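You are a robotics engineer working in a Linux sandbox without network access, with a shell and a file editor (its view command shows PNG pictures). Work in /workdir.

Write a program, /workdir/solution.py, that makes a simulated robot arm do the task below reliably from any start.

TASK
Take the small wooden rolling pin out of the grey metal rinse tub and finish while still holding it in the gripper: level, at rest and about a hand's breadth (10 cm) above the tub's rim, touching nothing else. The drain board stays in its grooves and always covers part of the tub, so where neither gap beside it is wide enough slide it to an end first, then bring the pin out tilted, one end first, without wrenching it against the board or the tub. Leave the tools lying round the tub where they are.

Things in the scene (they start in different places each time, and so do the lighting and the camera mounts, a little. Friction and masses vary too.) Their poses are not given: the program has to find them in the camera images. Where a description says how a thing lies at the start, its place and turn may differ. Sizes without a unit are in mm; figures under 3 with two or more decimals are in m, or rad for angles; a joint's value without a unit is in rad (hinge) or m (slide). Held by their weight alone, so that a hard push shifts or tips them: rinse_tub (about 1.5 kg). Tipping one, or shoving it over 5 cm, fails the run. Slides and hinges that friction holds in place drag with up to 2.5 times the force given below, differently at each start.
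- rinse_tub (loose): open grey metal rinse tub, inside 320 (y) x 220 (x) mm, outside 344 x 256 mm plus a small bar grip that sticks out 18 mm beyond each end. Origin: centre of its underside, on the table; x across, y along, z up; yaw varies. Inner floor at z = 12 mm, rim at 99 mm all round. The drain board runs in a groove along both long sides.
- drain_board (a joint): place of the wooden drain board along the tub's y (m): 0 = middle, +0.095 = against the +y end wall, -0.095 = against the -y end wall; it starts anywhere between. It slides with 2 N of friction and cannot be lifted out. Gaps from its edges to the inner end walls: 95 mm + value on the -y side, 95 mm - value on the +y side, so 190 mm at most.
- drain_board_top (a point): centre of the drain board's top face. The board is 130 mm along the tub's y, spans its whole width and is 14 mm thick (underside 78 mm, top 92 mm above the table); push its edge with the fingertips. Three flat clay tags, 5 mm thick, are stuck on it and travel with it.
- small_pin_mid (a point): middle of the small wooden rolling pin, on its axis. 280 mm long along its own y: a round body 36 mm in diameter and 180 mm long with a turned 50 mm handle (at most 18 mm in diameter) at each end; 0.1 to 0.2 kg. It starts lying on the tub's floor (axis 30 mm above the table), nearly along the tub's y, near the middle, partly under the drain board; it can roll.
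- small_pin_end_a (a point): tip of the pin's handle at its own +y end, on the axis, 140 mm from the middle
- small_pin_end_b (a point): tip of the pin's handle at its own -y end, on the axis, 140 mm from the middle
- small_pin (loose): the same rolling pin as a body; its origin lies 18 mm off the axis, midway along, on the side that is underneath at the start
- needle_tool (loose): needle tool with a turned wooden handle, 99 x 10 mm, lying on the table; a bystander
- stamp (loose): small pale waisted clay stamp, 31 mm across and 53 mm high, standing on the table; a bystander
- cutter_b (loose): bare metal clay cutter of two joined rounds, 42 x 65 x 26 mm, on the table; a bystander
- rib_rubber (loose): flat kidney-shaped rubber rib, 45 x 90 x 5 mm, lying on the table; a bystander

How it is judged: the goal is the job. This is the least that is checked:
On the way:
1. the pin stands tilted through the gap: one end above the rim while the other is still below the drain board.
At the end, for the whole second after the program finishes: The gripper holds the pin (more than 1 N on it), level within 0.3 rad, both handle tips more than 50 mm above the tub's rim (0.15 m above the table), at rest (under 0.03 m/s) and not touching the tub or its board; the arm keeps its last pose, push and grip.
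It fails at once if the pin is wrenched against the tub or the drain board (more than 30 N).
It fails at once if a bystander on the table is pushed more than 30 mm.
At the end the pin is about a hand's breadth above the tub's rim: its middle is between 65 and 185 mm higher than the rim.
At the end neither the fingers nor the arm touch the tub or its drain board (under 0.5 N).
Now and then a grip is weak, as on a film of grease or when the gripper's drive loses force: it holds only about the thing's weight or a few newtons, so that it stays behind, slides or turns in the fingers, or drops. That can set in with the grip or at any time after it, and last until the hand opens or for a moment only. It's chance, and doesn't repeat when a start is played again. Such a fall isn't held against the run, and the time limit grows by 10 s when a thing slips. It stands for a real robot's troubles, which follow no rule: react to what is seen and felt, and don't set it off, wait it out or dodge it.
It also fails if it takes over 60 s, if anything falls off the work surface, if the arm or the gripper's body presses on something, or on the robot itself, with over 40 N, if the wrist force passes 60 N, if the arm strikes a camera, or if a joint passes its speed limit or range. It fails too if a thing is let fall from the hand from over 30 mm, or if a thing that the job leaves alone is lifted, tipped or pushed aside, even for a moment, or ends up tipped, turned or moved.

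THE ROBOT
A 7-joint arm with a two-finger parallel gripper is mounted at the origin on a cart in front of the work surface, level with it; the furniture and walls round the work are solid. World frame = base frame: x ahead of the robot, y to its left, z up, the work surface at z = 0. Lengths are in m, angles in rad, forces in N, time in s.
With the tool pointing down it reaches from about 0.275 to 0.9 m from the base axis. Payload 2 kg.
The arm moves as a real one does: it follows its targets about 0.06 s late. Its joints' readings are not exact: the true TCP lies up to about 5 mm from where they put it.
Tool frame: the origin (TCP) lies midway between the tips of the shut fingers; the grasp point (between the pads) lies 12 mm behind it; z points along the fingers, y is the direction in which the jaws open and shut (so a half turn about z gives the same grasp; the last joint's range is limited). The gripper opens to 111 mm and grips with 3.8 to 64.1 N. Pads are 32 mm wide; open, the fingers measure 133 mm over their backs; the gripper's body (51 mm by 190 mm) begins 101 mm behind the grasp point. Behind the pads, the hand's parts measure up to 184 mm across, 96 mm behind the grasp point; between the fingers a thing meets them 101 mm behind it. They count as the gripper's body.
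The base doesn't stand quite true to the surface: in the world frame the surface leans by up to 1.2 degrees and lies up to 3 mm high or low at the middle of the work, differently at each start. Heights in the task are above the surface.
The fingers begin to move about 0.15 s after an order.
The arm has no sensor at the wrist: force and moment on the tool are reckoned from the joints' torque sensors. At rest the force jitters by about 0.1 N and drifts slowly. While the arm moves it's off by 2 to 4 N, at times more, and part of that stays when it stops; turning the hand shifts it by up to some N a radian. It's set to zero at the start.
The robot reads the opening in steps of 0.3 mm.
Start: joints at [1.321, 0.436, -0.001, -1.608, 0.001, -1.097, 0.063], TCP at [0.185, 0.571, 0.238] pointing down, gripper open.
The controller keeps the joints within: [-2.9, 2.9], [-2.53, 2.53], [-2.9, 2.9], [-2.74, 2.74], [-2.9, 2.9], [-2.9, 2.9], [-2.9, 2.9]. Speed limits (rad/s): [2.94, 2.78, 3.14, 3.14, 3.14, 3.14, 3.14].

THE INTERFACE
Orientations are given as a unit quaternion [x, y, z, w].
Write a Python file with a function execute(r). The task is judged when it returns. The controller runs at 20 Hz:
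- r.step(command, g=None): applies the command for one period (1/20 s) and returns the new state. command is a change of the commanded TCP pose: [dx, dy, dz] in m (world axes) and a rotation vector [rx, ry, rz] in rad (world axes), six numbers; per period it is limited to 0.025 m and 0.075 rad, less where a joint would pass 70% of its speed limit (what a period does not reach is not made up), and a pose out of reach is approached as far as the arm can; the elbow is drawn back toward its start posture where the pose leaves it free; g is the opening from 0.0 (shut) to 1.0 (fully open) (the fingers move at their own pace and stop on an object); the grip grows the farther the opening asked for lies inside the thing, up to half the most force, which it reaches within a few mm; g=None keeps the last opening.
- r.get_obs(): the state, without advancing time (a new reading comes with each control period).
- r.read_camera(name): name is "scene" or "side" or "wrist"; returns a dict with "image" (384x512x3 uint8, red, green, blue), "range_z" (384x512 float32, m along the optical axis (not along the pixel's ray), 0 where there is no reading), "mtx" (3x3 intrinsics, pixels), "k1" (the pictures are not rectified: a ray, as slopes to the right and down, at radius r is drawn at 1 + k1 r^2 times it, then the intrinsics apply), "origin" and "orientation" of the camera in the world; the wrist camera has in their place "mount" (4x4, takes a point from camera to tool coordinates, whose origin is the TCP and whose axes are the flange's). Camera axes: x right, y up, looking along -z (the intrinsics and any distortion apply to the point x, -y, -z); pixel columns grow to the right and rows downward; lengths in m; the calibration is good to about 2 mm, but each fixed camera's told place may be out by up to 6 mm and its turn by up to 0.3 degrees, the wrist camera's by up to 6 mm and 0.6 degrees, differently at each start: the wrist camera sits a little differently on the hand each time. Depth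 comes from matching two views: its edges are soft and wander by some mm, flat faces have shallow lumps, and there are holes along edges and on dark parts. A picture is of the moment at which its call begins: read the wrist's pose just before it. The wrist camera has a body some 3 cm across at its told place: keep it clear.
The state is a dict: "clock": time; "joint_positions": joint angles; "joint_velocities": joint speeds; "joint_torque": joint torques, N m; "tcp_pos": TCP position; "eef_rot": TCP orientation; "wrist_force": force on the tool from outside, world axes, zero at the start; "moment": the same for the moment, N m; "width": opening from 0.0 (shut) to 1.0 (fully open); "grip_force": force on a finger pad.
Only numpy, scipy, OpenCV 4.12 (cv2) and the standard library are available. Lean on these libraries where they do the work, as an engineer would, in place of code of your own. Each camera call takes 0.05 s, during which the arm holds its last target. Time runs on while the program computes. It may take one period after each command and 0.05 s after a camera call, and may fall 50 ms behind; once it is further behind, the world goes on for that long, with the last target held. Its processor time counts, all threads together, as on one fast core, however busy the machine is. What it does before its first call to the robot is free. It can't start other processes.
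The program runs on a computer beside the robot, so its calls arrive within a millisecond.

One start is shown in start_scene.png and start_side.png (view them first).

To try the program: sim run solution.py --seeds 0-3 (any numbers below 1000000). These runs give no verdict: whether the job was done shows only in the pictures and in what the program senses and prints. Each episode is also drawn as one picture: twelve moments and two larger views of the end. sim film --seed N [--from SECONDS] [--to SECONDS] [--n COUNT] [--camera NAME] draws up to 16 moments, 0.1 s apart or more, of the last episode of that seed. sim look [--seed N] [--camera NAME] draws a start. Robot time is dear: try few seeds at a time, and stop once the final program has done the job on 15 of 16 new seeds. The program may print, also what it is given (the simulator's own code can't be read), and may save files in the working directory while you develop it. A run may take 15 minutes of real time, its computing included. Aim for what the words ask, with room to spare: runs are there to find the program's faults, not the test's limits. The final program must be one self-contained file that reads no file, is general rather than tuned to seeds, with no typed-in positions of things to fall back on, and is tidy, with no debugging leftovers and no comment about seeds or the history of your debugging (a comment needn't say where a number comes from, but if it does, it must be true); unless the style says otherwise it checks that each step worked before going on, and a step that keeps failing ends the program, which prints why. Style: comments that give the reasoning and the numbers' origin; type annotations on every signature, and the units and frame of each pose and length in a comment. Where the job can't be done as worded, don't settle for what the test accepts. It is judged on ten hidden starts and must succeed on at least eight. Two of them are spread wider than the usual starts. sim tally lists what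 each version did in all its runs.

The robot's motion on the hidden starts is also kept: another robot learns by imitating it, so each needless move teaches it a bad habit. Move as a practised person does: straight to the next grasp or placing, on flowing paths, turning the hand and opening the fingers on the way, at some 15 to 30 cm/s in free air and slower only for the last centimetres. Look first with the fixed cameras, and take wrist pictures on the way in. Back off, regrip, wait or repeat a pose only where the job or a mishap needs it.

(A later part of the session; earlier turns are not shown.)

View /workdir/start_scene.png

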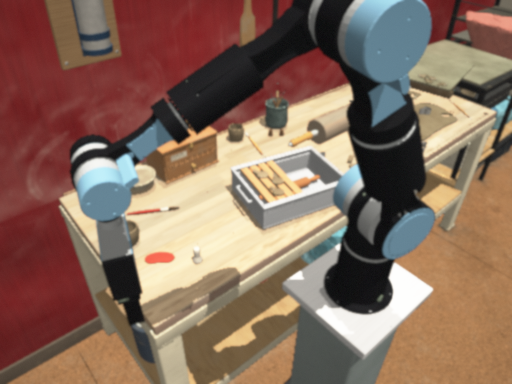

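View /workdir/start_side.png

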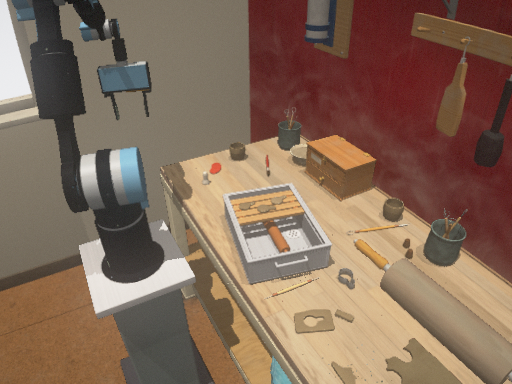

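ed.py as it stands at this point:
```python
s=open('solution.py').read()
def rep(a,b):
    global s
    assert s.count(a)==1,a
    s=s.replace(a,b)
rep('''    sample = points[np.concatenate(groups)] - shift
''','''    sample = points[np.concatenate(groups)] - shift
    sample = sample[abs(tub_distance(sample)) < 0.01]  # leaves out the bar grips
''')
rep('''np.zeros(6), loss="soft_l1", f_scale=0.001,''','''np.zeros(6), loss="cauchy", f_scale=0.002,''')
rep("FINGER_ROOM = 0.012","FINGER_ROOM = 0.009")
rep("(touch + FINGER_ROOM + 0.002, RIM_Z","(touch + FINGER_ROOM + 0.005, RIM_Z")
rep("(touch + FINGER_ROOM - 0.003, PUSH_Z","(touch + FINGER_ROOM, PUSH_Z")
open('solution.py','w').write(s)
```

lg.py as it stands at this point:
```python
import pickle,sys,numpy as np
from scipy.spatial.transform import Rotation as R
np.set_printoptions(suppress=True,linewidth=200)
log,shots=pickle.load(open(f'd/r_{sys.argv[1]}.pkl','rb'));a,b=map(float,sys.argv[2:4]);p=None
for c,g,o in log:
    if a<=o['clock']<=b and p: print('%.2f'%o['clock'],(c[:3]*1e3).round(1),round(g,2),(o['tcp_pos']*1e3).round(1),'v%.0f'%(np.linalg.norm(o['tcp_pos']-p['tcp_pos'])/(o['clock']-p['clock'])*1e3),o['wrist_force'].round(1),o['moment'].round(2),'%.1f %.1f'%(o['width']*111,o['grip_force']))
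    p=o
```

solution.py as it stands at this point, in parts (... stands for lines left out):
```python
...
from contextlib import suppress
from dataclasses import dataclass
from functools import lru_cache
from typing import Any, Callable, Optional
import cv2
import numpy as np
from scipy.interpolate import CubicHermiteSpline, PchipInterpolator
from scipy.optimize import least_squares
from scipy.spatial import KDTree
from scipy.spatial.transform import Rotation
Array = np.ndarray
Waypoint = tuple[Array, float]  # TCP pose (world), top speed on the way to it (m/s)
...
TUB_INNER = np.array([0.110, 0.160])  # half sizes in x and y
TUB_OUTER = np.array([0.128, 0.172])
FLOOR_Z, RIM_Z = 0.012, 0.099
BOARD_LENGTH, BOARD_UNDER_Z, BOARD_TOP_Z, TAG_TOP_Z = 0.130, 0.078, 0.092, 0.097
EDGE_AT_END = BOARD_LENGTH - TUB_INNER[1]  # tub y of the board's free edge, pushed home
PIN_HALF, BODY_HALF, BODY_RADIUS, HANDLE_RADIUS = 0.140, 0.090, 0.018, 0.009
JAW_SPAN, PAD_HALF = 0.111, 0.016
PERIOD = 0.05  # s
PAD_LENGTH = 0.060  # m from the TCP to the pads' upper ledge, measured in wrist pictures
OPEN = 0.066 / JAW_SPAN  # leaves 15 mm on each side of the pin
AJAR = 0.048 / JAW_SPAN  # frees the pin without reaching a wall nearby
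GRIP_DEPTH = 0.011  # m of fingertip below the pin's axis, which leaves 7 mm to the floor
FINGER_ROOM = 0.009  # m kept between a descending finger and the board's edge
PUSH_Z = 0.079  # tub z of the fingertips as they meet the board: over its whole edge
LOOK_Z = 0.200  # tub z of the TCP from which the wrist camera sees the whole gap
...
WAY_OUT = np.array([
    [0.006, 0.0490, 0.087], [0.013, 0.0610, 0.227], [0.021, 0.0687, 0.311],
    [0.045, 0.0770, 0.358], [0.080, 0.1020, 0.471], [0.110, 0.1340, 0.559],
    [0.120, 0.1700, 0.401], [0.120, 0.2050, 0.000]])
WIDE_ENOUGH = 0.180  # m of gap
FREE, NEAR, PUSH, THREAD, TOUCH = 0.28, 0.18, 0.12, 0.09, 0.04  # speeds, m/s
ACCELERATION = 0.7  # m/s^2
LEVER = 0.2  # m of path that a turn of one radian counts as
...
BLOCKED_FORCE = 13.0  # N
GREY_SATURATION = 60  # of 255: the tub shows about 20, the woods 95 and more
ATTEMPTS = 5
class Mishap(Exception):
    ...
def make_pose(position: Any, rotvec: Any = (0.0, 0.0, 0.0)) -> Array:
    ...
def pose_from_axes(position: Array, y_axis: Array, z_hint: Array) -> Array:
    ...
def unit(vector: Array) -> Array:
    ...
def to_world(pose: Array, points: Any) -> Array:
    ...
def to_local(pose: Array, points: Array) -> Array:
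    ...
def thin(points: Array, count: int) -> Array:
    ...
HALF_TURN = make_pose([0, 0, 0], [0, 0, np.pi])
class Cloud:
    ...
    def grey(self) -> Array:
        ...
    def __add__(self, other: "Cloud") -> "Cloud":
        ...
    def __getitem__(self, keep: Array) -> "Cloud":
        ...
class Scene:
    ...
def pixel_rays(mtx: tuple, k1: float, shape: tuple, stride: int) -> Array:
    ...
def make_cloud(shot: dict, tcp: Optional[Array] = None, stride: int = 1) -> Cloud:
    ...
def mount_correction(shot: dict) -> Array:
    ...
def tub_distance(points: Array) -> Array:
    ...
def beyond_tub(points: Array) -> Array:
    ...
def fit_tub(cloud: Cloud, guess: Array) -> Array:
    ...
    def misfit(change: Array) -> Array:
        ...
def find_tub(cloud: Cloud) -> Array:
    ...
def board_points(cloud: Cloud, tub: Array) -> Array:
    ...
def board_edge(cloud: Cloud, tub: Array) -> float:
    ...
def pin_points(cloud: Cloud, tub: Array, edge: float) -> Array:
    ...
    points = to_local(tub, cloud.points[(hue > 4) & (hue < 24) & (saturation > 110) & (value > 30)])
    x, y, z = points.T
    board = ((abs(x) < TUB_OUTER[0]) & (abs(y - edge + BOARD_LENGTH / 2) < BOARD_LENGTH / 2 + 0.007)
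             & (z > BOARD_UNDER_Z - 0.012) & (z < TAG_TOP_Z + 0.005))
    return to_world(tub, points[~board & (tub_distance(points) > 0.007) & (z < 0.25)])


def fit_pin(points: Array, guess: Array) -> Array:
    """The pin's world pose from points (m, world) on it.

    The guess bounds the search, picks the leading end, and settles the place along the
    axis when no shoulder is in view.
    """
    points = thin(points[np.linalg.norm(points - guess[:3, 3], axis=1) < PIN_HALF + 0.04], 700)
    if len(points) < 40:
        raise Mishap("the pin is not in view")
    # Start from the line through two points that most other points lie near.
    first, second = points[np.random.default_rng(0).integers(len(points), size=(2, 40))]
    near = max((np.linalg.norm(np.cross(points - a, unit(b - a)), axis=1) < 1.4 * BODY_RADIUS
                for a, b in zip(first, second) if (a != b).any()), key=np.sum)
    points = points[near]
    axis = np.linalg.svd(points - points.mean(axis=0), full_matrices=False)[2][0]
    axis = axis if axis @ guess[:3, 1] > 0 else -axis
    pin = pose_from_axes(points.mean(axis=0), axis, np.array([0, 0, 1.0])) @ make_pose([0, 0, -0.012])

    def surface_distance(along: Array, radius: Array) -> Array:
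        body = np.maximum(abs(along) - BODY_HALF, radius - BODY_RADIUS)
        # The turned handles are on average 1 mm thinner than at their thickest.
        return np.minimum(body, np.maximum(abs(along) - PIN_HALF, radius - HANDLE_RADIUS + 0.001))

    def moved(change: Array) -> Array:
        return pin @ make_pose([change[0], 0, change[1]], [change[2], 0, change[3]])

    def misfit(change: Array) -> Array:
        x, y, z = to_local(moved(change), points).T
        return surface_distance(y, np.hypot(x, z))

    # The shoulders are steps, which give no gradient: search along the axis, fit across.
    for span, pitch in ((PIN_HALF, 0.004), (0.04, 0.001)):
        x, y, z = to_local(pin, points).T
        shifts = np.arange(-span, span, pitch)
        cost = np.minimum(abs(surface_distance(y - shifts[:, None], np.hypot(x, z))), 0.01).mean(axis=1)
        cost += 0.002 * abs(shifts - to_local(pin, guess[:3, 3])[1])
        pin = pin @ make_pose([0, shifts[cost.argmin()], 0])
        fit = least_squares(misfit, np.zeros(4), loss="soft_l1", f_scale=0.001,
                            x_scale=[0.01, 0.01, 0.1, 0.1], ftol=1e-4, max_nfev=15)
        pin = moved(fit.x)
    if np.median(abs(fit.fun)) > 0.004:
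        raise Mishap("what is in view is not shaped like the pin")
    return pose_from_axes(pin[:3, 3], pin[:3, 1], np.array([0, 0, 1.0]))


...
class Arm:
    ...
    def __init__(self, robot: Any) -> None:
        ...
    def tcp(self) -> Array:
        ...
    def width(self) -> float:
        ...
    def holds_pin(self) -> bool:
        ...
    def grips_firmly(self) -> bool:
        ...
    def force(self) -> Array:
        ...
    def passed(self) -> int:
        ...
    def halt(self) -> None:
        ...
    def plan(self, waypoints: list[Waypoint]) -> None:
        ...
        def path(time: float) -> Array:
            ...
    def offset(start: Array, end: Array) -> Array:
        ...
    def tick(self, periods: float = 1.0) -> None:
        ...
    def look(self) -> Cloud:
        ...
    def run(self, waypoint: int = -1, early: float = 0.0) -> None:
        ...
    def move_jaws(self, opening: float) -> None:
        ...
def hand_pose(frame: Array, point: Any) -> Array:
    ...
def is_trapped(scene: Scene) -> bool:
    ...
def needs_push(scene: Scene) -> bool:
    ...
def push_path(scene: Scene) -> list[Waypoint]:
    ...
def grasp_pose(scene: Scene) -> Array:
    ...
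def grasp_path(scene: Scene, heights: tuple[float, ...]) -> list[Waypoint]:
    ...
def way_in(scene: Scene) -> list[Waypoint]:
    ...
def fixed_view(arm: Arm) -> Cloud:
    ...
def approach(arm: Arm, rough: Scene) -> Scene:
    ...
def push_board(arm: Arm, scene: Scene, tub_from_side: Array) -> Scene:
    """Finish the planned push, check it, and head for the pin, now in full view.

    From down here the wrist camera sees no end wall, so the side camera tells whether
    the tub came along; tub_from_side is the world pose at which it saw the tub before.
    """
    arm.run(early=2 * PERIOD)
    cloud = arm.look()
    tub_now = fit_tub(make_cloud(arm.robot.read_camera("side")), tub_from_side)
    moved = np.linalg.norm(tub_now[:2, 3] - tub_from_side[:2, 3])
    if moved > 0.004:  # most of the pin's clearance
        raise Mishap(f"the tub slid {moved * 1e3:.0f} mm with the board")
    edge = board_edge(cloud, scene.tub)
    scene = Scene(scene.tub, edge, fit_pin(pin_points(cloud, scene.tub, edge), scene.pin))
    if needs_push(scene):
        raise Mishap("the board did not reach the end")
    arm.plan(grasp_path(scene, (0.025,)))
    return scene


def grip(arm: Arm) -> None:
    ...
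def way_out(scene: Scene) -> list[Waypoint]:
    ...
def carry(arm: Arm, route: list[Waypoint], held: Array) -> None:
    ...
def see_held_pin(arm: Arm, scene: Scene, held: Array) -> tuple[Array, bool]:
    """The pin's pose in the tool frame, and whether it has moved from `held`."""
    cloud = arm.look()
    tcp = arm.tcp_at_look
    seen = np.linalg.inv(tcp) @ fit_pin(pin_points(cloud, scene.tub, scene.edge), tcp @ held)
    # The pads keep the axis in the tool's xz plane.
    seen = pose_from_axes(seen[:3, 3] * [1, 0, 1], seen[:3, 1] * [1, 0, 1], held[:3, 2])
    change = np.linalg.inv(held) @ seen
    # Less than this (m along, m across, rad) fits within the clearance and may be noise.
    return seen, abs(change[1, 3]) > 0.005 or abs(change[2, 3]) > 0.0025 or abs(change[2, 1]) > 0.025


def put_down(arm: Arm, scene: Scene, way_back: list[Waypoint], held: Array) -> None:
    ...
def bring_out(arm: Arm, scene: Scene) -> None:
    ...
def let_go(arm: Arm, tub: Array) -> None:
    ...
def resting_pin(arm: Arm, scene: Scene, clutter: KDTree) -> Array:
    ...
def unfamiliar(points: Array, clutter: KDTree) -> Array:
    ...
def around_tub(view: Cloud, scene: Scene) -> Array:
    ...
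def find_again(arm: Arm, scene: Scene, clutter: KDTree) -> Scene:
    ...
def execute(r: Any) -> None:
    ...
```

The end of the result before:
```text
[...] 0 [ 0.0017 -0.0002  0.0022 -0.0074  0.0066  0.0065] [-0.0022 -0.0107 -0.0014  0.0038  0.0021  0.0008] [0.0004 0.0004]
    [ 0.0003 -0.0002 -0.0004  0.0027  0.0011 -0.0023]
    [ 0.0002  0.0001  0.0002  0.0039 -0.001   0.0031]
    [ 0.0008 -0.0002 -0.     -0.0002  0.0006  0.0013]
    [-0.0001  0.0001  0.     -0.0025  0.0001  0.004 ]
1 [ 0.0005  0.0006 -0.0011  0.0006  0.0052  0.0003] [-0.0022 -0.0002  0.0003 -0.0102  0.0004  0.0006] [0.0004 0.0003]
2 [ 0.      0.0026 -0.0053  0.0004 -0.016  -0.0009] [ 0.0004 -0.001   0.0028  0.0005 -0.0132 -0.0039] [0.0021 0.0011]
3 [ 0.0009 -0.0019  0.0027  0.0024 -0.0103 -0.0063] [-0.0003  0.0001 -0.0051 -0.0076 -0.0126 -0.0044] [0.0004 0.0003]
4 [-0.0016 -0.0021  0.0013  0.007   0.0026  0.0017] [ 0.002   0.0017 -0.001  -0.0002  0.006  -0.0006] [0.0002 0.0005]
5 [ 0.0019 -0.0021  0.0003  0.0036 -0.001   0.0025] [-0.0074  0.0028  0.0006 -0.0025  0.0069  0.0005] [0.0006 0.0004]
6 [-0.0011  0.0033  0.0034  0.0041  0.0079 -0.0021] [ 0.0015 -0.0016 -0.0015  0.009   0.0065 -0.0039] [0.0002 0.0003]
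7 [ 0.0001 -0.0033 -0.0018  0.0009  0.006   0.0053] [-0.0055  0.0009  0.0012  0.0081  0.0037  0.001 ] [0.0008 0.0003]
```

```bash
cd /workdir; cat >> wrap.txt <<'E'
_sh=see_held_pin
def see_held_pin(arm,scene,held):
    h,m=_sh(arm,scene,held)
    if m: print('   t=%.2f held moved'%_p.o['clock'],h[:3,3],h[:3,1])
    return h,m
E
cat > sm.py <<'E'
# per-run summary: tub shift (wrist, first look vs best late look), peak horizontal/vertical force change while holding
from solution import *
import pickle,sys,re
np.set_printoptions(precision=1,suppress=True,linewidth=200)
for l in sys.stdin:
    if 'drawn' in l or 'printed' in l: continue
    print(l.rstrip().replace("peaks (forces smoothed over 0.04 s; joint_speed as a share of its limit)",""))
    k=re.search(r'd/r_\d+.pkl',l)
    if not k: continue
    log,shots=pickle.load(open(k[0],'rb'));m=mount_correction(shots[0][2]);T=find_tub(make_cloud(shots[1][2])+make_cloud(shots[2][2]));T0=None;sh=[]
    for n,o,c in shots[3:]:
        if n!='wrist':continue
        H=make_pose(o['tcp_pos'],Rotation.from_quat(o['eef_rot']).as_rotvec());cl=make_cloud(c,H@m,2)
        try:
            T=fit_tub(cl,T);T0=T if T0 is None else T0;sh.append(to_local(T0,T[:3,3])[1]*1e3)
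        except Mishap:pass
    try:P=np.linalg.inv(T)@fit_pin(pin_points(cl,T,-.03),pose_from_axes(H[:3,3],H[:3,0],T[:3,2]));fin='over rim %.0f mm tilt %.3f'%(P[2,3]*1e3-99,P[2,1])
    except Mishap as e:fin=e
    F=np.array([o['wrist_force'] for c,g,o in log if o['grip_force']>10 and o['width']>.2] or [np.zeros(3)])
    print('      => tub shift',np.array(sh[-5:]),'max dF held %.1f'%np.linalg.norm(F-np.median(F,0),axis=1).max(),fin)
E
cat solution.py wrap.txt > dev.py; sim run dev.py --seeds 1,4,5,6,7,8,9,10 | python3 sm.py
```

```text
seed 1: ran (9.62 s, 0.12 s of it while the program computed)
  : {'wrist_N': 6.38, 'joint_speed': 0.47}
      t=0.00 tub [ 0.5482  0.016  -0.0053 -0.0979 -0.0033  0.0113] edge 0.0300 pin [ 0.    0.    0.03 -0.    0.  ]
      t=2.88 tub [ 0.5388  0.0233 -0.0036 -0.088  -0.009   0.0227] edge 0.0260 pin [-0.0059  0.0028  0.0297  0.0062  0.0017]
      t=4.28 tub [ 0.5388  0.0233 -0.0036 -0.088  -0.009   0.0227] edge -0.0267 pin [-0.0059  0.0034  0.0291  0.0112  0.001 ]
    Done: the pin is held level above the tub.
      END t=8.32 [0.5482 0.1453 0.1909] w 0.0351 gf 32.0 d/r_363055.pkl
      => tub shift [-2.  -1.7 -1.9  0.2 -0.4] max dF held 3.8 over rim 107 mm tilt -0.000
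seed 4: ran (10.23 s, 0.08 s of it while the program computed)
  : {'wrist_N': 5.25, 'joint_speed': 0.39}
      t=0.00 tub [ 0.4908  0.0053  0.003   3.0155  0.0049 -0.0152] edge 0.0477 pin [ 0.    0.    0.03 -0.    0.  ]
      t=3.18 tub [ 0.4872  0.0085 -0.0015  3.0324  0.0107 -0.0173] edge 0.0421 pin [ 0.0067 -0.0057  0.0298  0.0541  0.0025]
      t=4.73 tub [ 0.4872  0.0085 -0.0015  3.0324  0.0107 -0.0173] edge -0.0310 pin [ 0.0061 -0.0127  0.031   0.0529 -0.004 ]
       t=8.23 held moved [ 0.0021 -0.     -0.0115] [-1.      0.     -0.0066]
    Done: the pin is held level above the tub.
      END t=8.93 [ 0.472  -0.1079  0.1938] w 0.0351 gf 32.0 d/r_372144.pkl
      => tub shift [ 0.   0.6  0.7  0.  -0. ] max dF held 4.0 over rim 107 mm tilt -0.000
seed 5: ran (9.0 s, 0.1 s of it while the program computed)
  : {'wrist_N': 3.27, 'joint_speed': 0.57}
      t=0.00 tub [ 0.4854  0.1459  0.0037  0.361   0.0123 -0.0051] edge -0.0207 pin [ 0.   -0.    0.03  0.    0.  ]
      t=2.55 tub [ 0.4805  0.1467 -0.0012  0.3794  0.0111 -0.003 ] edge -0.0213 pin [-0.0249  0.0002  0.0296  0.2807  0.0036]
    Done: the pin is held level above the tub.
      END t=7.70 [0.4074 0.2611 0.1951] w 0.0351 gf 32.0 d/r_387619.pkl
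      => tub shift [0.5 0.4 0.4 2.2 2.1] max dF held 3.8 over rim 107 mm tilt 0.000
seed 6: ran (9.07 s, 0.12 s of it while the program computed)
  : {'wrist_N': 2.57, 'joint_speed': 0.44}
      t=0.00 tub [ 0.4543 -0.035   0.0043  3.0893 -0.0056 -0.0103] edge -0.0260 pin [ 0.    0.    0.03 -0.    0.  ]
      t=3.07 tub [ 0.4437 -0.0385  0.0007  3.1115  0.006  -0.0215] edge -0.0297 pin [-0.0076 -0.0019  0.0299  0.0277 -0.0025]
    Done: the pin is held level above the tub.
      END t=7.77 [ 0.4524 -0.155   0.1953] w 0.0351 gf 32.0 d/r_363314.pkl
      => tub shift [-0.6 -0.2  0.  -0.4 -0.2] max dF held 3.4 over rim 107 mm tilt -0.004
seed 7: ran (9.73 s, 0.08 s of it while the program computed)
  : {'wrist_N': 6.04, 'joint_speed': 0.52}
      t=0.00 tub [ 0.5413  0.0651  0.0016 -0.3633  0.0138 -0.0032] edge 0.0211 pin [ 0.   -0.    0.03  0.    0.  ]
      t=2.73 tub [ 0.5414  0.0662  0.001  -0.3462  0.0076 -0.0021] edge 0.0235 pin [ 0.0142 -0.0165  0.0294  0.0376  0.0055]
      t=4.18 tub [ 0.5414  0.0662  0.001  -0.3462  0.0076 -0.0021] edge -0.0277 pin [ 0.0123 -0.0152  0.0291  0.038   0.0036]
    Done: the pin is held level above the tub.
      END t=8.43 [0.5984 0.1853 0.1966] w 0.0351 gf 32.0 d/r_417565.pkl
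      => tub shift [-1.7 -2.2 -0.  -0.8 -0.5] max dF held 4.3 over rim 106 mm tilt 0.001
seed 8: ran (9.75 s, 0.15 s of it while the program computed)
  : {'wrist_N': 6.91, 'joint_speed': 0.44}
      t=0.00 tub [ 0.4963  0.0477  0.0011 -2.9074 -0.0099 -0.0112] edge -0.0051 pin [0.   0.   0.03 0.   0.  ]
      t=3.00 tub [ 0.4932  0.0536 -0.0032 -2.9073  0.0064 -0.007 ] edge -0.0067 pin [ 0.0063  0.0013  0.0297 -0.0603 -0.0019]
      t=4.15 tub [ 0.4932  0.0536 -0.0032 -2.9073  0.0064 -0.007 ] edge -0.0301 pin [ 0.0073  0.0012  0.0298 -0.0551 -0.0032]
    Done: the pin is held level above the tub.
      END t=8.45 [ 0.5152 -0.0604  0.192 ] w 0.0351 gf 32.0 d/r_403071.pkl
      => tub shift [-0.5 -0.1 -0.  -0.5 -0.6] max dF held 3.4 over rim 108 mm tilt -0.004
seed 9: ran (10.25 s, 0.1 s of it while the program computed)
  : {'wrist_N': 7.91, 'joint_speed': 0.44}
      t=0.00 tub [ 0.4529 -0.0595 -0.0011 -2.9769 -0.0048 -0.0127] edge 0.0223 pin [-0.   -0.    0.03 -0.    0.  ]
      t=3.30 tub [ 0.4518 -0.062  -0.0033 -2.9567  0.001  -0.0172] edge 0.0218 pin [-0.0161 -0.0088  0.0299 -0.064  -0.0023]
      t=4.70 tub [ 0.4518 -0.062  -0.0033 -2.9567  0.001  -0.0172] edge -0.0305 pin [-0.0161 -0.0065  0.0298 -0.0632 -0.0023]
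    Done: the pin is held level above the tub.
      END t=8.95 [ 0.4945 -0.1764  0.1903] w 0.0351 gf 32.0 d/r_385720.pkl
      => tub shift [ 0.8  1.4  0.9  0.2 -0. ] max dF held 4.2 over rim 106 mm tilt -0.005
seed 10: ran (10.29 s, 0.09 s of it while the program computed)
  : {'wrist_N': 6.12, 'joint_speed': 0.49}
      t=0.00 tub [ 0.5163 -0.0878  0.0019 -0.229   0.0128  0.0166] edge 0.0595 pin [ 0.    0.    0.03 -0.    0.  ]
      t=3.04 tub [ 0.5147 -0.0933 -0.0025 -0.2123  0.0014  0.0236] edge 0.0641 pin [-0.0144 -0.0005  0.029  -0.0114  0.009 ]
      t=4.79 tub [ 0.5147 -0.0933 -0.0025 -0.2123  0.0014  0.0236] edge -0.0266 pin [-0.0156 -0.0003  0.0297 -0.0132 -0.0001]
    Done: the pin is held level above the tub.
      END t=8.99 [0.5296 0.0242 0.1931] w 0.0351 gf 32.1 d/r_395203.pkl
      => tub shift [-2.1 -2.4 -0.4 -0.6 -0.3] max dF held 3.5 over rim 107 mm tilt 0.001
8 run
```

```bash
cd /workdir; cat > ed.py <<'E'
s=open('solution.py').read()
def rep(a,b):
    global s
    assert s.count(a)==1,a
    s=s.replace(a,b)
rep('def fit_pin(points: Array, guess: Array) ->','def fit_pin(points: Array, guess: Array, measured: bool = False) ->')
rep('''    axis when no shoulder is in view.
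''','''    axis when no shoulder is in view. A guess that was itself measured gives way only
    to a clear view of a shoulder, not to stray points between the board's slats.
''')
rep("cost += 0.002 * abs","cost += (0.025 if measured else 0.002) * abs")
rep("pin_points(cloud, scene.tub, edge), scene.pin))","pin_points(cloud, scene.tub, edge), scene.pin, True))")
rep("scene.edge), tcp @ held)","scene.edge), tcp @ held, True)")
open('solution.py','w').write(s)
E
python3 ed.py
cat > t6.py <<'E'
from solution import *
import pickle,glob
np.set_printoptions(precision=1,suppress=True,linewidth=200)
for f in sorted(glob.glob('d/r_*.pkl')):
    log,shots=pickle.load(open(f,'rb'));m=mount_correction(shots[0][2])
    T=find_tub(make_cloud(shots[1][2])+make_cloud(shots[2][2]));P=None;held=None;a=[];b=[]
    og=[o for c,g,o in log if o['grip_force']>20][1]
    for n,o,c in shots[3:]:
        if n!='wrist':continue
        H=make_pose(o['tcp_pos'],Rotation.from_quat(o['eef_rot']).as_rotvec());cl=make_cloud(c,H@m,2)
        if P is None:T=fit_tub(cl,T);e=board_edge(cl,T);P=fit_pin(pin_points(cl,T,e),T@make_pose([0,0,.03]));a.append(to_local(T,P[:3,3])[1])
        elif o['grip_force']<10:e=board_edge(cl,T);P=fit_pin(pin_points(cl,T,e),P,True);a.append(to_local(T,P[:3,3])[1])
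        else:
            if held is None: held=np.linalg.inv(make_pose(og['tcp_pos'],Rotation.from_quat(og['eef_rot']).as_rotvec()))@P
            p=np.linalg.inv(H@held)@fit_pin(pin_points(cl,T,e),H@held,True);b.append([p[1,3],p[2,3],p[2,1]])
    print(f,np.array(a)*1e3,abs(np.array(b)).max(0)*1e3)
E
python3 t6.py
cat > fault.txt <<'E'

_F={394543:('drop',.025),363055:('drop',.052),402871:('drop',.085),408655:('drop',.13),372144:('drop',.185),387619:('weak',.05),363314:('weak',.10),417565:('weak',.18)}
def _fault(p,g):
    sc=[c for n,_,c in p.shots if n=='scene']
    if not sc: return g
    kind,z=_F[int(abs(sc[0]['origin'][0])*1e6)];o=p.o
    if not hasattr(p,'t0'):
        if o['grip_force']>20 and o['tcp_pos'][2]>z: p.t0=o['clock'];p.over=False;print('  FAULT',kind,z,p.t0)
        return g
    if g>0 or (kind=='drop' and o['clock']>p.t0+.3): p.over=True
    return g if p.over else (.35 if kind=='drop' else .3235)
E
cat solution.py wrap.txt fault.txt > devf.py; sim run devf.py --seeds 0-7 | python3 sm.py
```

```text
d/r_363055.pkl [2.8 3.4] [0.4 0.5 1.7]
d/r_363314.pkl [-1.9] [0.3 0.1 3.2]
d/r_372144.pkl [-5.7 -5.6] [0.3 0.7 6.7]
d/r_385720.pkl [-8.8 -8.5] [0.4 0.5 3.1]
d/r_387619.pkl [0.2] [0.7 0.7 4.5]
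d/r_394543.pkl [-1.6] [0.5 0.3 6.5]
d/r_395203.pkl [-0.5 -0.3] [0.5 0.7 1.3]
d/r_402871.pkl [9.  9.4] [0.7 0.6 5.2]
d/r_403071.pkl [-0.7 -0.7] [0.5 0.4 3.3]
d/r_408655.pkl [-3.7 -3.5] [0.8 0.5 2.9]
d/r_417565.pkl [-16.5 -16.2] [0.7 0.6 1.3]
seed 0: ran (14.56 s, 0.21 s of it while the program computed)
  : {'wrist_N': 26.52, 'joint_speed': 0.43}
      t=0.00 tub [ 0.4743  0.1051 -0.0004 -3.0075 -0.0186 -0.0044] edge -0.0332 pin [-0.   -0.    0.03 -0.    0.  ]
      t=2.70 tub [ 0.4724  0.1095  0.0017 -2.9897 -0.003  -0.0111] edge -0.0285 pin [-0.0091 -0.0019  0.0299 -0.0077 -0.0029]
      FAULT drop 0.025 4.35
    Attempt 1: the grip lost its force.
      t=7.10 tub [ 0.4711  0.1092  0.0015 -2.9911 -0.0057 -0.0111] edge -0.0283 pin [-0.    0.05  0.07 -0.    0.  ]
    Done: the pin is held level above the tub.
      END t=13.26 [ 0.5085 -0.0072  0.1962] w 0.0351 gf 32.1 d/r_394543.pkl
      => tub shift [ 0.  -0.5 -0.1  0.2 -0.2] max dF held 3.6 over rim 109 mm tilt -0.003
seed 1: ran (17.01 s, 0.16 s of it while the program computed)
  : {'wrist_N': 49.79, 'joint_speed': 0.49}
      t=0.00 tub [ 0.5482  0.016  -0.0053 -0.0979 -0.0033  0.0113] edge 0.0300 pin [ 0.    0.    0.03 -0.    0.  ]
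      t=2.84 tub [ 0.539   0.0234 -0.0035 -0.0896 -0.0094  0.022 ] edge 0.0260 pin [-0.0051  0.003   0.0296  0.0102  0.0034]
      t=4.24 tub [ 0.539   0.0234 -0.0035 -0.0896 -0.0094  0.022 ] edge -0.0269 pin [-0.0065  0.0029  0.0291  0.0112  0.0006]
      FAULT drop 0.052 6.1917
    Attempt 1: the grip lost its force.
      t=10.04 tub [ 0.5383  0.0222 -0.0036 -0.0908 -0.01    0.022 ] edge -0.0282 pin [ 0.    0.05  0.07 -0.    0.  ]
    Done: the pin is held level above the tub.
      END t=15.71 [0.5541 0.1635 0.1902] w 0.0351 gf 32.0 d/r_363055.pkl
      => tub shift [-1.9 -2.1  0.8 -0.2  0. ] max dF held 54.7 over rim 105 mm tilt 0.004
seed 2: ran (17.38 s, 0.18 s of it while the program computed)
  : {'wrist_N': 39.12, 'joint_speed': 0.44}
      t=0.00 tub [ 0.5134  0.0199  0.0002  2.673  -0.002   0.0052] edge 0.0488 pin [ 0.    0.    0.03 -0.    0.  ]
      t=3.12 tub [ 0.5074  0.0162 -0.0029  2.6828 -0.0091 -0.0019] edge 0.0438 pin [-0.0107  0.0062  0.0299 -0.0323 -0.0002]
      t=4.72 tub [ 0.5074  0.0162 -0.0029  2.6828 -0.0091 -0.0019] edge -0.0300 pin [-0.01    0.0059  0.0297 -0.0311  0.003 ]
      FAULT drop 0.085 7.375
       t=7.78 held moved [ 0.0142 -0.      0.0273] [-0.9999  0.      0.0124]
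    Attempt 1: the pin is sliding in the fingers.
      t=11.88 tub [ 0.5073  0.0165 -0.003   2.6829 -0.011  -0.0018] edge -0.0323 pin [-0.    0.05  0.07 -0.    0.  ]
    Done: the pin is held level above the tub.
      END t=16.08 [ 0.4524 -0.0925  0.191 ] w 0.0354 gf 32.0 d/r_402871.pkl
      => tub shift [-0.2  0.   0.3  0.1 -0.3] max dF held 3.9 over rim 109 mm tilt 0.004
seed 3: ran (19.08 s, 0.08 s of it while the program computed)
  : {'wrist_N': 3.73, 'joint_speed': 0.59}
      t=0.00 tub [ 0.5049  0.0234 -0.0018 -0.1935  0.0128 -0.0112] edge -0.0121 pin [ 0.   -0.    0.03  0.    0.  ]
      t=2.83 tub [ 0.4956  0.0267 -0.0039 -0.1858  0.0011 -0.0102] edge -0.0137 pin [-0.0054 -0.0034  0.0296  0.0336  0.0037]
      t=3.93 tub [ 0.4956  0.0267 -0.0039 -0.1858  0.0011 -0.0102] edge -0.0265 pin [-0.0051 -0.0033  0.0297  0.0357  0.0026]
      FAULT drop 0.13 7.0833
       t=7.53 held moved [-0.0065 -0.      0.0687] [ 0.9886 -0.     -0.1509]
    Attempt 1: the pin is sliding in the fingers.
      t=12.18 tub [ 0.4958  0.0273 -0.0039 -0.1819  0.0019 -0.0106] edge -0.0308 pin [0.   0.05 0.07 0.   0.  ]
       t=15.58 held moved [-0.0004 -0.     -0.006 ] [1.     0.     0.0096]
    Done: the pin is held level above the tub.
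      END t=17.78 [0.5104 0.1449 0.1967] w 0.0351 gf 32.1 d/r_408655.pkl
      => tub shift [-0.  -0.5  0.8  1.7  1.6] max dF held 3.6 over rim 107 mm tilt 0.001
seed 4: ran (17.92 s, 0.12 s of it while the program computed)
  : {'wrist_N': 5.26, 'joint_speed': 0.41}
      t=0.00 tub [ 0.4908  0.0053  0.003   3.0155  0.0049 -0.0152] edge 0.0477 pin [ 0.    0.    0.03 -0.    0.  ]
      t=3.17 tub [ 0.4867  0.0083 -0.0015  3.031   0.0109 -0.0177] edge 0.0421 pin [ 0.0061 -0.005   0.0298  0.0552  0.0034]
      t=4.72 tub [ 0.4867  0.0083 -0.0015  3.031   0.0109 -0.0177] edge -0.0311 pin [ 0.0053 -0.0052  0.0309  0.0548 -0.0051]
      FAULT drop 0.185 8.275
       t=8.72 held moved [-0.0026 -0.      0.0813] [-0.9982 -0.     -0.0593]
    Attempt 1: the pin is sliding in the fingers.
      t=11.03 tub [ 0.487   0.008  -0.0014  3.0291  0.0108 -0.0171] edge -0.0317 pin [0.   0.05 0.07 0.   0.  ]
    Done: the pin is held level above the tub.
      END t=16.62 [ 0.4748 -0.1062  0.1943] w 0.0351 gf 32.0 d/r_372144.pkl
      => tub shift [0.3 0.4 0.6 0.1 0. ] max dF held 4.0 over rim 108 mm tilt -0.002
seed 5: ran (16.27 s, 0.22 s of it while the program computed)
  : {'wrist_N': 15.99, 'joint_speed': 0.54}
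      t=0.00 tub [ 0.4854  0.1459  0.0037  0.361   0.0123 -0.0051] edge -0.0207 pin [ 0.   -0.    0.03  0.    0.  ]
      t=2.59 tub [ 0.4803  0.1465 -0.0012  0.3773  0.0112 -0.0027] edge -0.0211 pin [-0.0239  0.0008  0.0297  0.2836  0.0036]
      FAULT weak 0.05 5.4417
    Attempt 1: the grip lost its force.
      t=9.34 tub [ 0.4797  0.1477 -0.0013  0.3764  0.0124 -0.0026] edge -0.0225 pin [0.   0.05 0.07 0.   0.  ]
    Done: the pin is held level above the tub.
      END t=14.97 [0.4164 0.2467 0.1947] w 0.0351 gf 32.0 d/r_387619.pkl
      => tub shift [0.6 0.5 2.2 2.4 2.2] max dF held 3.9 over rim 107 mm tilt -0.002
seed 6: ran (16.29 s, 0.29 s of it while the program computed)
  : {'wrist_N': 2.55, 'joint_speed': 0.47}
      t=0.00 tub [ 0.4543 -0.035   0.0043  3.0893 -0.0056 -0.0103] edge -0.0260 pin [ 0.    0.    0.03 -0.    0.  ]
      t=3.12 tub [ 0.4433 -0.0386  0.0007  3.1132  0.0064 -0.0212] edge -0.0293 pin [-0.0071 -0.0026  0.0299  0.0234 -0.0024]
      FAULT weak 0.1 6.3167
    Attempt 1: the grip lost its force.
      t=9.52 tub [ 0.4425 -0.0384  0.0003  3.1089  0.0031 -0.0214] edge -0.0301 pin [0.   0.05 0.07 0.   0.  ]
    Done: the pin is held level above the tub.
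      END t=14.99 [ 0.4509 -0.1578  0.1958] w 0.0351 gf 32.0 d/r_363314.pkl
      => tub shift [-0.2 -0.7 -0.3 -0.  -0.3] max dF held 3.6 over rim 109 mm tilt -0.002
seed 7: ran (20.64 s, 0.14 s of it while the program computed)
  : {'wrist_N': 6.04, 'joint_speed': 0.52}
      t=0.00 tub [ 0.5413  0.0651  0.0016 -0.3633  0.0138 -0.0032] edge 0.0211 pin [ 0.   -0.    0.03  0.    0.  ]
      t=2.73 tub [ 0.5414  0.0662  0.001  -0.3462  0.0076 -0.0021] edge 0.0235 pin [ 0.0142 -0.0165  0.0294  0.0376  0.0055]
      t=4.18 tub [ 0.5414  0.0662  0.001  -0.3462  0.0076 -0.0021] edge -0.0277 pin [ 0.0123 -0.0162  0.0291  0.038   0.0034]
      FAULT weak 0.18 7.7333
       t=8.23 held moved [-0.0201  0.      0.088 ] [ 0.9251 -0.     -0.3798]
    Attempt 1: the pin is sliding in the fingers.
      t=13.93 tub [ 0.5402  0.0656  0.0007 -0.3533  0.0074 -0.0019] edge -0.0295 pin [0.   0.05 0.07 0.   0.  ]
    Done: the pin is held level above the tub.
      END t=19.34 [0.5894 0.1738 0.1959] w 0.0351 gf 32.0 d/r_417565.pkl
      => tub shift [-1.5 -1.5 -2.2 -0.7 -0.4] max dF held 4.3 over rim 106 mm tilt -0.004
8 run
```

```bash
cd /workdir; python3 lg.py 363055 6.2 7.8; cat > t7.py <<'E'
from solution import *
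import pickle,sys
np.set_printoptions(precision=4,suppress=True,linewidth=200)
def show(T): return np.r_[T[:3,3],Rotation.from_matrix(T[:3,:3]).as_euler('ZXY')]
ims=[]
for f in sys.argv[1:]:
    log,shots=pickle.load(open(f'd/r_{f}.pkl','rb'));m=mount_correction(shots[0][2]);print(f)
    k=[i for i,s in enumerate(shots) if s[0]=='scene'][1]
    def C(i):
        n,o,c=shots[i];return make_cloud(c,make_pose(o['tcp_pos'],Rotation.from_quat(o['eef_rot']).as_rotvec())@m,2)
    T=fit_tub(C(k-1),find_tub(make_cloud(shots[1][2])+make_cloud(shots[2][2])));e=board_edge(C(k-1),T);P=T@make_pose([0,.05,.07])
    for i in range(k+2,len(shots)):
        if shots[i][1]['grip_force']>10 or shots[i][0]!='wrist':break
        try:P=fit_pin(pin_points(C(i),T,e),P);print('  %.2f'%shots[i][1]['clock'],show(np.linalg.inv(T)@P))
        except Mishap as x:print(x)
    ims.append(shots[k+2][2]['image'][...,::-1])
ims+=[ims[0]*0]*(-len(ims)%4)
cv2.imwrite('pics/a.png',np.vstack([np.hstack(ims[i:i+4]) for i in range(0,len(ims),4)]))
E
python3 t7.py 394543 363055 402871 408655 372144 387619 363314 417565
```

View /workdir/pics/a.png

```text
6.29 [0.5 4.9 2.5] 0.0 [537.7  45.6  55.7] v39 [-0.  -0.8 -2.8] [-0.74  0.04  0.05] 35.1 32.1
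6.34 [0.4 4.  1.3] 0.35 [537.8  48.4  57. ] v62 [ 0.2 -1.5 -2.8] [-0.67  0.07 -0.04] 35.1 32.0
6.39 [0.4 4.1 1.2] 0.35 [537.8  53.   58.4] v97 [-0.5  0.2 -0.9] [-0.48  0.04  0.06] 35.1 32.0
6.44 [0.4 4.2 1.2] 0.35 [538.   58.1  59.5] v103 [ 1.3  0.4 -1.7] [-0.51  0.03 -0.06] 35.1 32.0
6.49 [0.4 4.1 1.2] 0.35 [538.1  63.4  60.6] v108 [ 2.  -0.7 -0.8] [-0.42  0.04 -0.18] 37.3 0.0
6.54 [0.4 4.  1.5] 0.35 [538.   68.7  61.8] v110 [ 1.3  1.5 -1.3] [-0.46  0.05 -0.08] 38.3 0.0
6.59 [0.4 4.2 2. ] 0.0 [537.9  74.   63.2] v108 [ 1.3 -0.1 -0.9] [-0.43  0.04 -0.1 ] 38.6 0.0
6.64 [0.5 5.3 2.9] 0.0 [537.9  79.3  65. ] v113 [ 1.4  1.  -0.8] [-0.48  0.03 -0.09] 38.9 0.1
6.69 [0.  0.5 0.3] 0.0 [538.1  84.6  67.4] v115 [ 0.4  1.9 -0.2] [-0.3   0.05 -0.01] 38.9 0.0
6.74 [-0.1 -1.2 -0.6] 0.0 [538.9  85.8  68.8] v41 [ 0.6  1.5 -1.8] [-0.39  0.11 -0.05] 35.1 31.9
6.79 [-0.3 -2.6 -1.4] 0.0 [539.3  84.2  68.8] v33 [ 1.4  2.  -2.5] [-0.42  0.08 -0.07] 35.1 31.8
6.84 [-0.4 -3.6 -1.8] 0.0 [539.3  80.4  67.8] v79 [ 0.8  1.8 -2.8] [-0.55  0.1  -0.03] 35.1 31.8
6.89 [-0.4 -3.8 -1.6] 0.0 [539.1  75.4  66. ] v106 [ 0.4  0.6 -1.1] [-0.47  0.08 -0.02] 35.1 31.8
6.94 [-0.4 -4.1 -1.3] 0.0 [538.6  70.8  63.9] v101 [ 1.8  1.1 -0.6] [-0.49  0.01 -0.09] 35.1 31.8
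6.99 [-0.4 -4.1 -1.2] 0.0 [537.9  67.   62. ] v88 [ 1.8  0.8 -0.6] [-0.49  0.04 -0.12] 35.1 31.8
7.04 [-0.4 -4.1 -1.2] 0.0 [537.2  63.3  60.4] v81 [ 1.2  0.9 -1.4] [-0.58  0.08 -0.07] 35.1 31.9
7.09 [-0.4 -4.1 -1.2] 0.0 [536.9  59.4  59.1] v84 [ 0.4  1.4 -0.3] [-0.5   0.06 -0.  ] 35.1 31.9
7.14 [-0.4 -3.8 -1.4] 0.0 [536.7  55.   57.8] v91 [0.4 0.9 0. ] [-0.5   0.04 -0.  ] 35.1 31.9
7.19 [-0.3 -3.2 -1.7] 0.0 [536.5  50.4  56.4] v97 [ 1.3 -0.1  0. ] [-0.53  0.04 -0.11] 35.1 31.9
7.24 [-0.3 -2.4 -1.7] 0.0 [536.4  45.9  54.8] v94 [ 0.3  0.3 -0.9] [-0.58  0.05  0.02] 35.1 31.9
7.29 [-0.2 -1.9 -1.7] 0.0 [536.2  42.4  52.9] v79 [ 0.5 -0.3 -0.7] [-0.5   0.02 -0.02] 35.1 31.8
7.34 [-0.2 -1.6 -1.7] 0.0 [535.8  40.4  51.2] v54 [ 1.2  0.3 -1.3] [-0.4   0.   -0.06] 35.1 31.8
7.39 [-0.2 -1.5 -1.7] 0.0 [535.4  39.4  49.5] v39 [ 0.7  0.1 -1.9] [-0.38  0.03 -0.04] 35.1 31.8
7.44 [-0.2 -1.5 -1.7] 0.0 [535.2  38.9  47.9] v34 [-0.5  1.3 -2.6] [-0.39  0.06  0.08] 35.1 31.8
7.49 [-0.2 -1.4 -1.6] 0.0 [535.   38.3  46.4] v34 [ 0.5  1.8 -1. ] [-0.19 -0.01  0.02] 35.1 31.8
7.54 [-0.2 -1.3 -1.5] 0.0 [534.8  37.4  44.8] v36 [ 0.7  1.4 -2. ] [-0.25  0.01 -0.  ] 35.1 31.8
7.59 [-0.1 -1.2 -1.5] 0.0 [534.6  36.2  43.3] v38 [ 1.7  1.  -1.7] [-0.22 -0.   -0.1 ] 35.1 31.8
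7.64 [-0.1 -1.1 -1.6] 0.0 [534.5  35.   41.8] v38 [ 2.1  0.2 -0.8] [-0.14 -0.05 -0.16] 35.1 31.8
7.69 [-0.1 -1.1 -1.8] 0.0 [534.5  33.9  40.2] v38 [ 1.1  1.6 -1.5] [-0.13 -0.03 -0.04] 35.1 31.8
7.74 [-0.1 -1.  -2.1] 0.0 [534.5  33.   38.5] v40 [ 1.5  0.5 -0.3] [-0.06 -0.06 -0.09] 35.1 31.8
7.79 [-0.1 -1.  -2.5] 0.0 [534.4  32.1  36.4] v44 [ 1.5  1.2 -1.3] [-0.07 -0.04 -0.07] 35.1 31.8
394543
  7.31 [-0.0178  0.0114  0.0301 -0.0121 -0.0009  0.0118]
  7.46 [-0.0146  0.0116  0.03   -0.0136 -0.0007  0.0118]
  7.61 [-0.0172  0.0119  0.0302 -0.0133 -0.0017  0.0118]
  7.76 [-0.0163  0.0093  0.0298 -0.0144 -0.0005  0.0118]
  7.91 [-0.0148  0.0098  0.0301 -0.0139 -0.0004  0.0118]
  8.06 [-0.017   0.0092  0.0299 -0.013  -0.0005  0.0118]
  8.21 [-0.0169  0.0091  0.0301 -0.0132  0.0004  0.0118]
363055
  10.26 [-0.0015 -0.023   0.0296  0.0143  0.0034 -0.0225]
  10.41 [-0.0016 -0.0235  0.0297  0.0122  0.0019 -0.0225]
402871
  12.08 [0.0017 0.0569 0.0665 0.0316 0.3571 0.0011]
  12.23 [0.0017 0.0569 0.0664 0.0302 0.3574 0.0011]
408655
  12.33 [-0.0057 -0.0043  0.0298  0.0548  0.0015  0.0109]
  12.48 [-0.0059 -0.0043  0.0296  0.0536  0.0017  0.0109]
372144
  11.22 [ 0.0032  0.018   0.0298 -0.0848  0.0005  0.0163]
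  11.38 [ 0.0032  0.0164  0.0299 -0.0856 -0.0011  0.0163]
387619
  9.57 [-0.0219  0.0132  0.0298  0.0455  0.0008  0.003 ]
  9.72 [-0.0226  0.0129  0.0298  0.0457  0.0011  0.003 ]
363314
  9.79 [-0.0076  0.0106  0.0297 -0.0075 -0.0006  0.0218]
  9.94 [-0.0078  0.0075  0.0297 -0.0104 -0.0002  0.0218]
417565
  14.14 [0.0088 0.0045 0.0298 0.035  0.0033 0.0025]
  14.29 [0.0088 0.0041 0.0298 0.0364 0.0044 0.0025]
```

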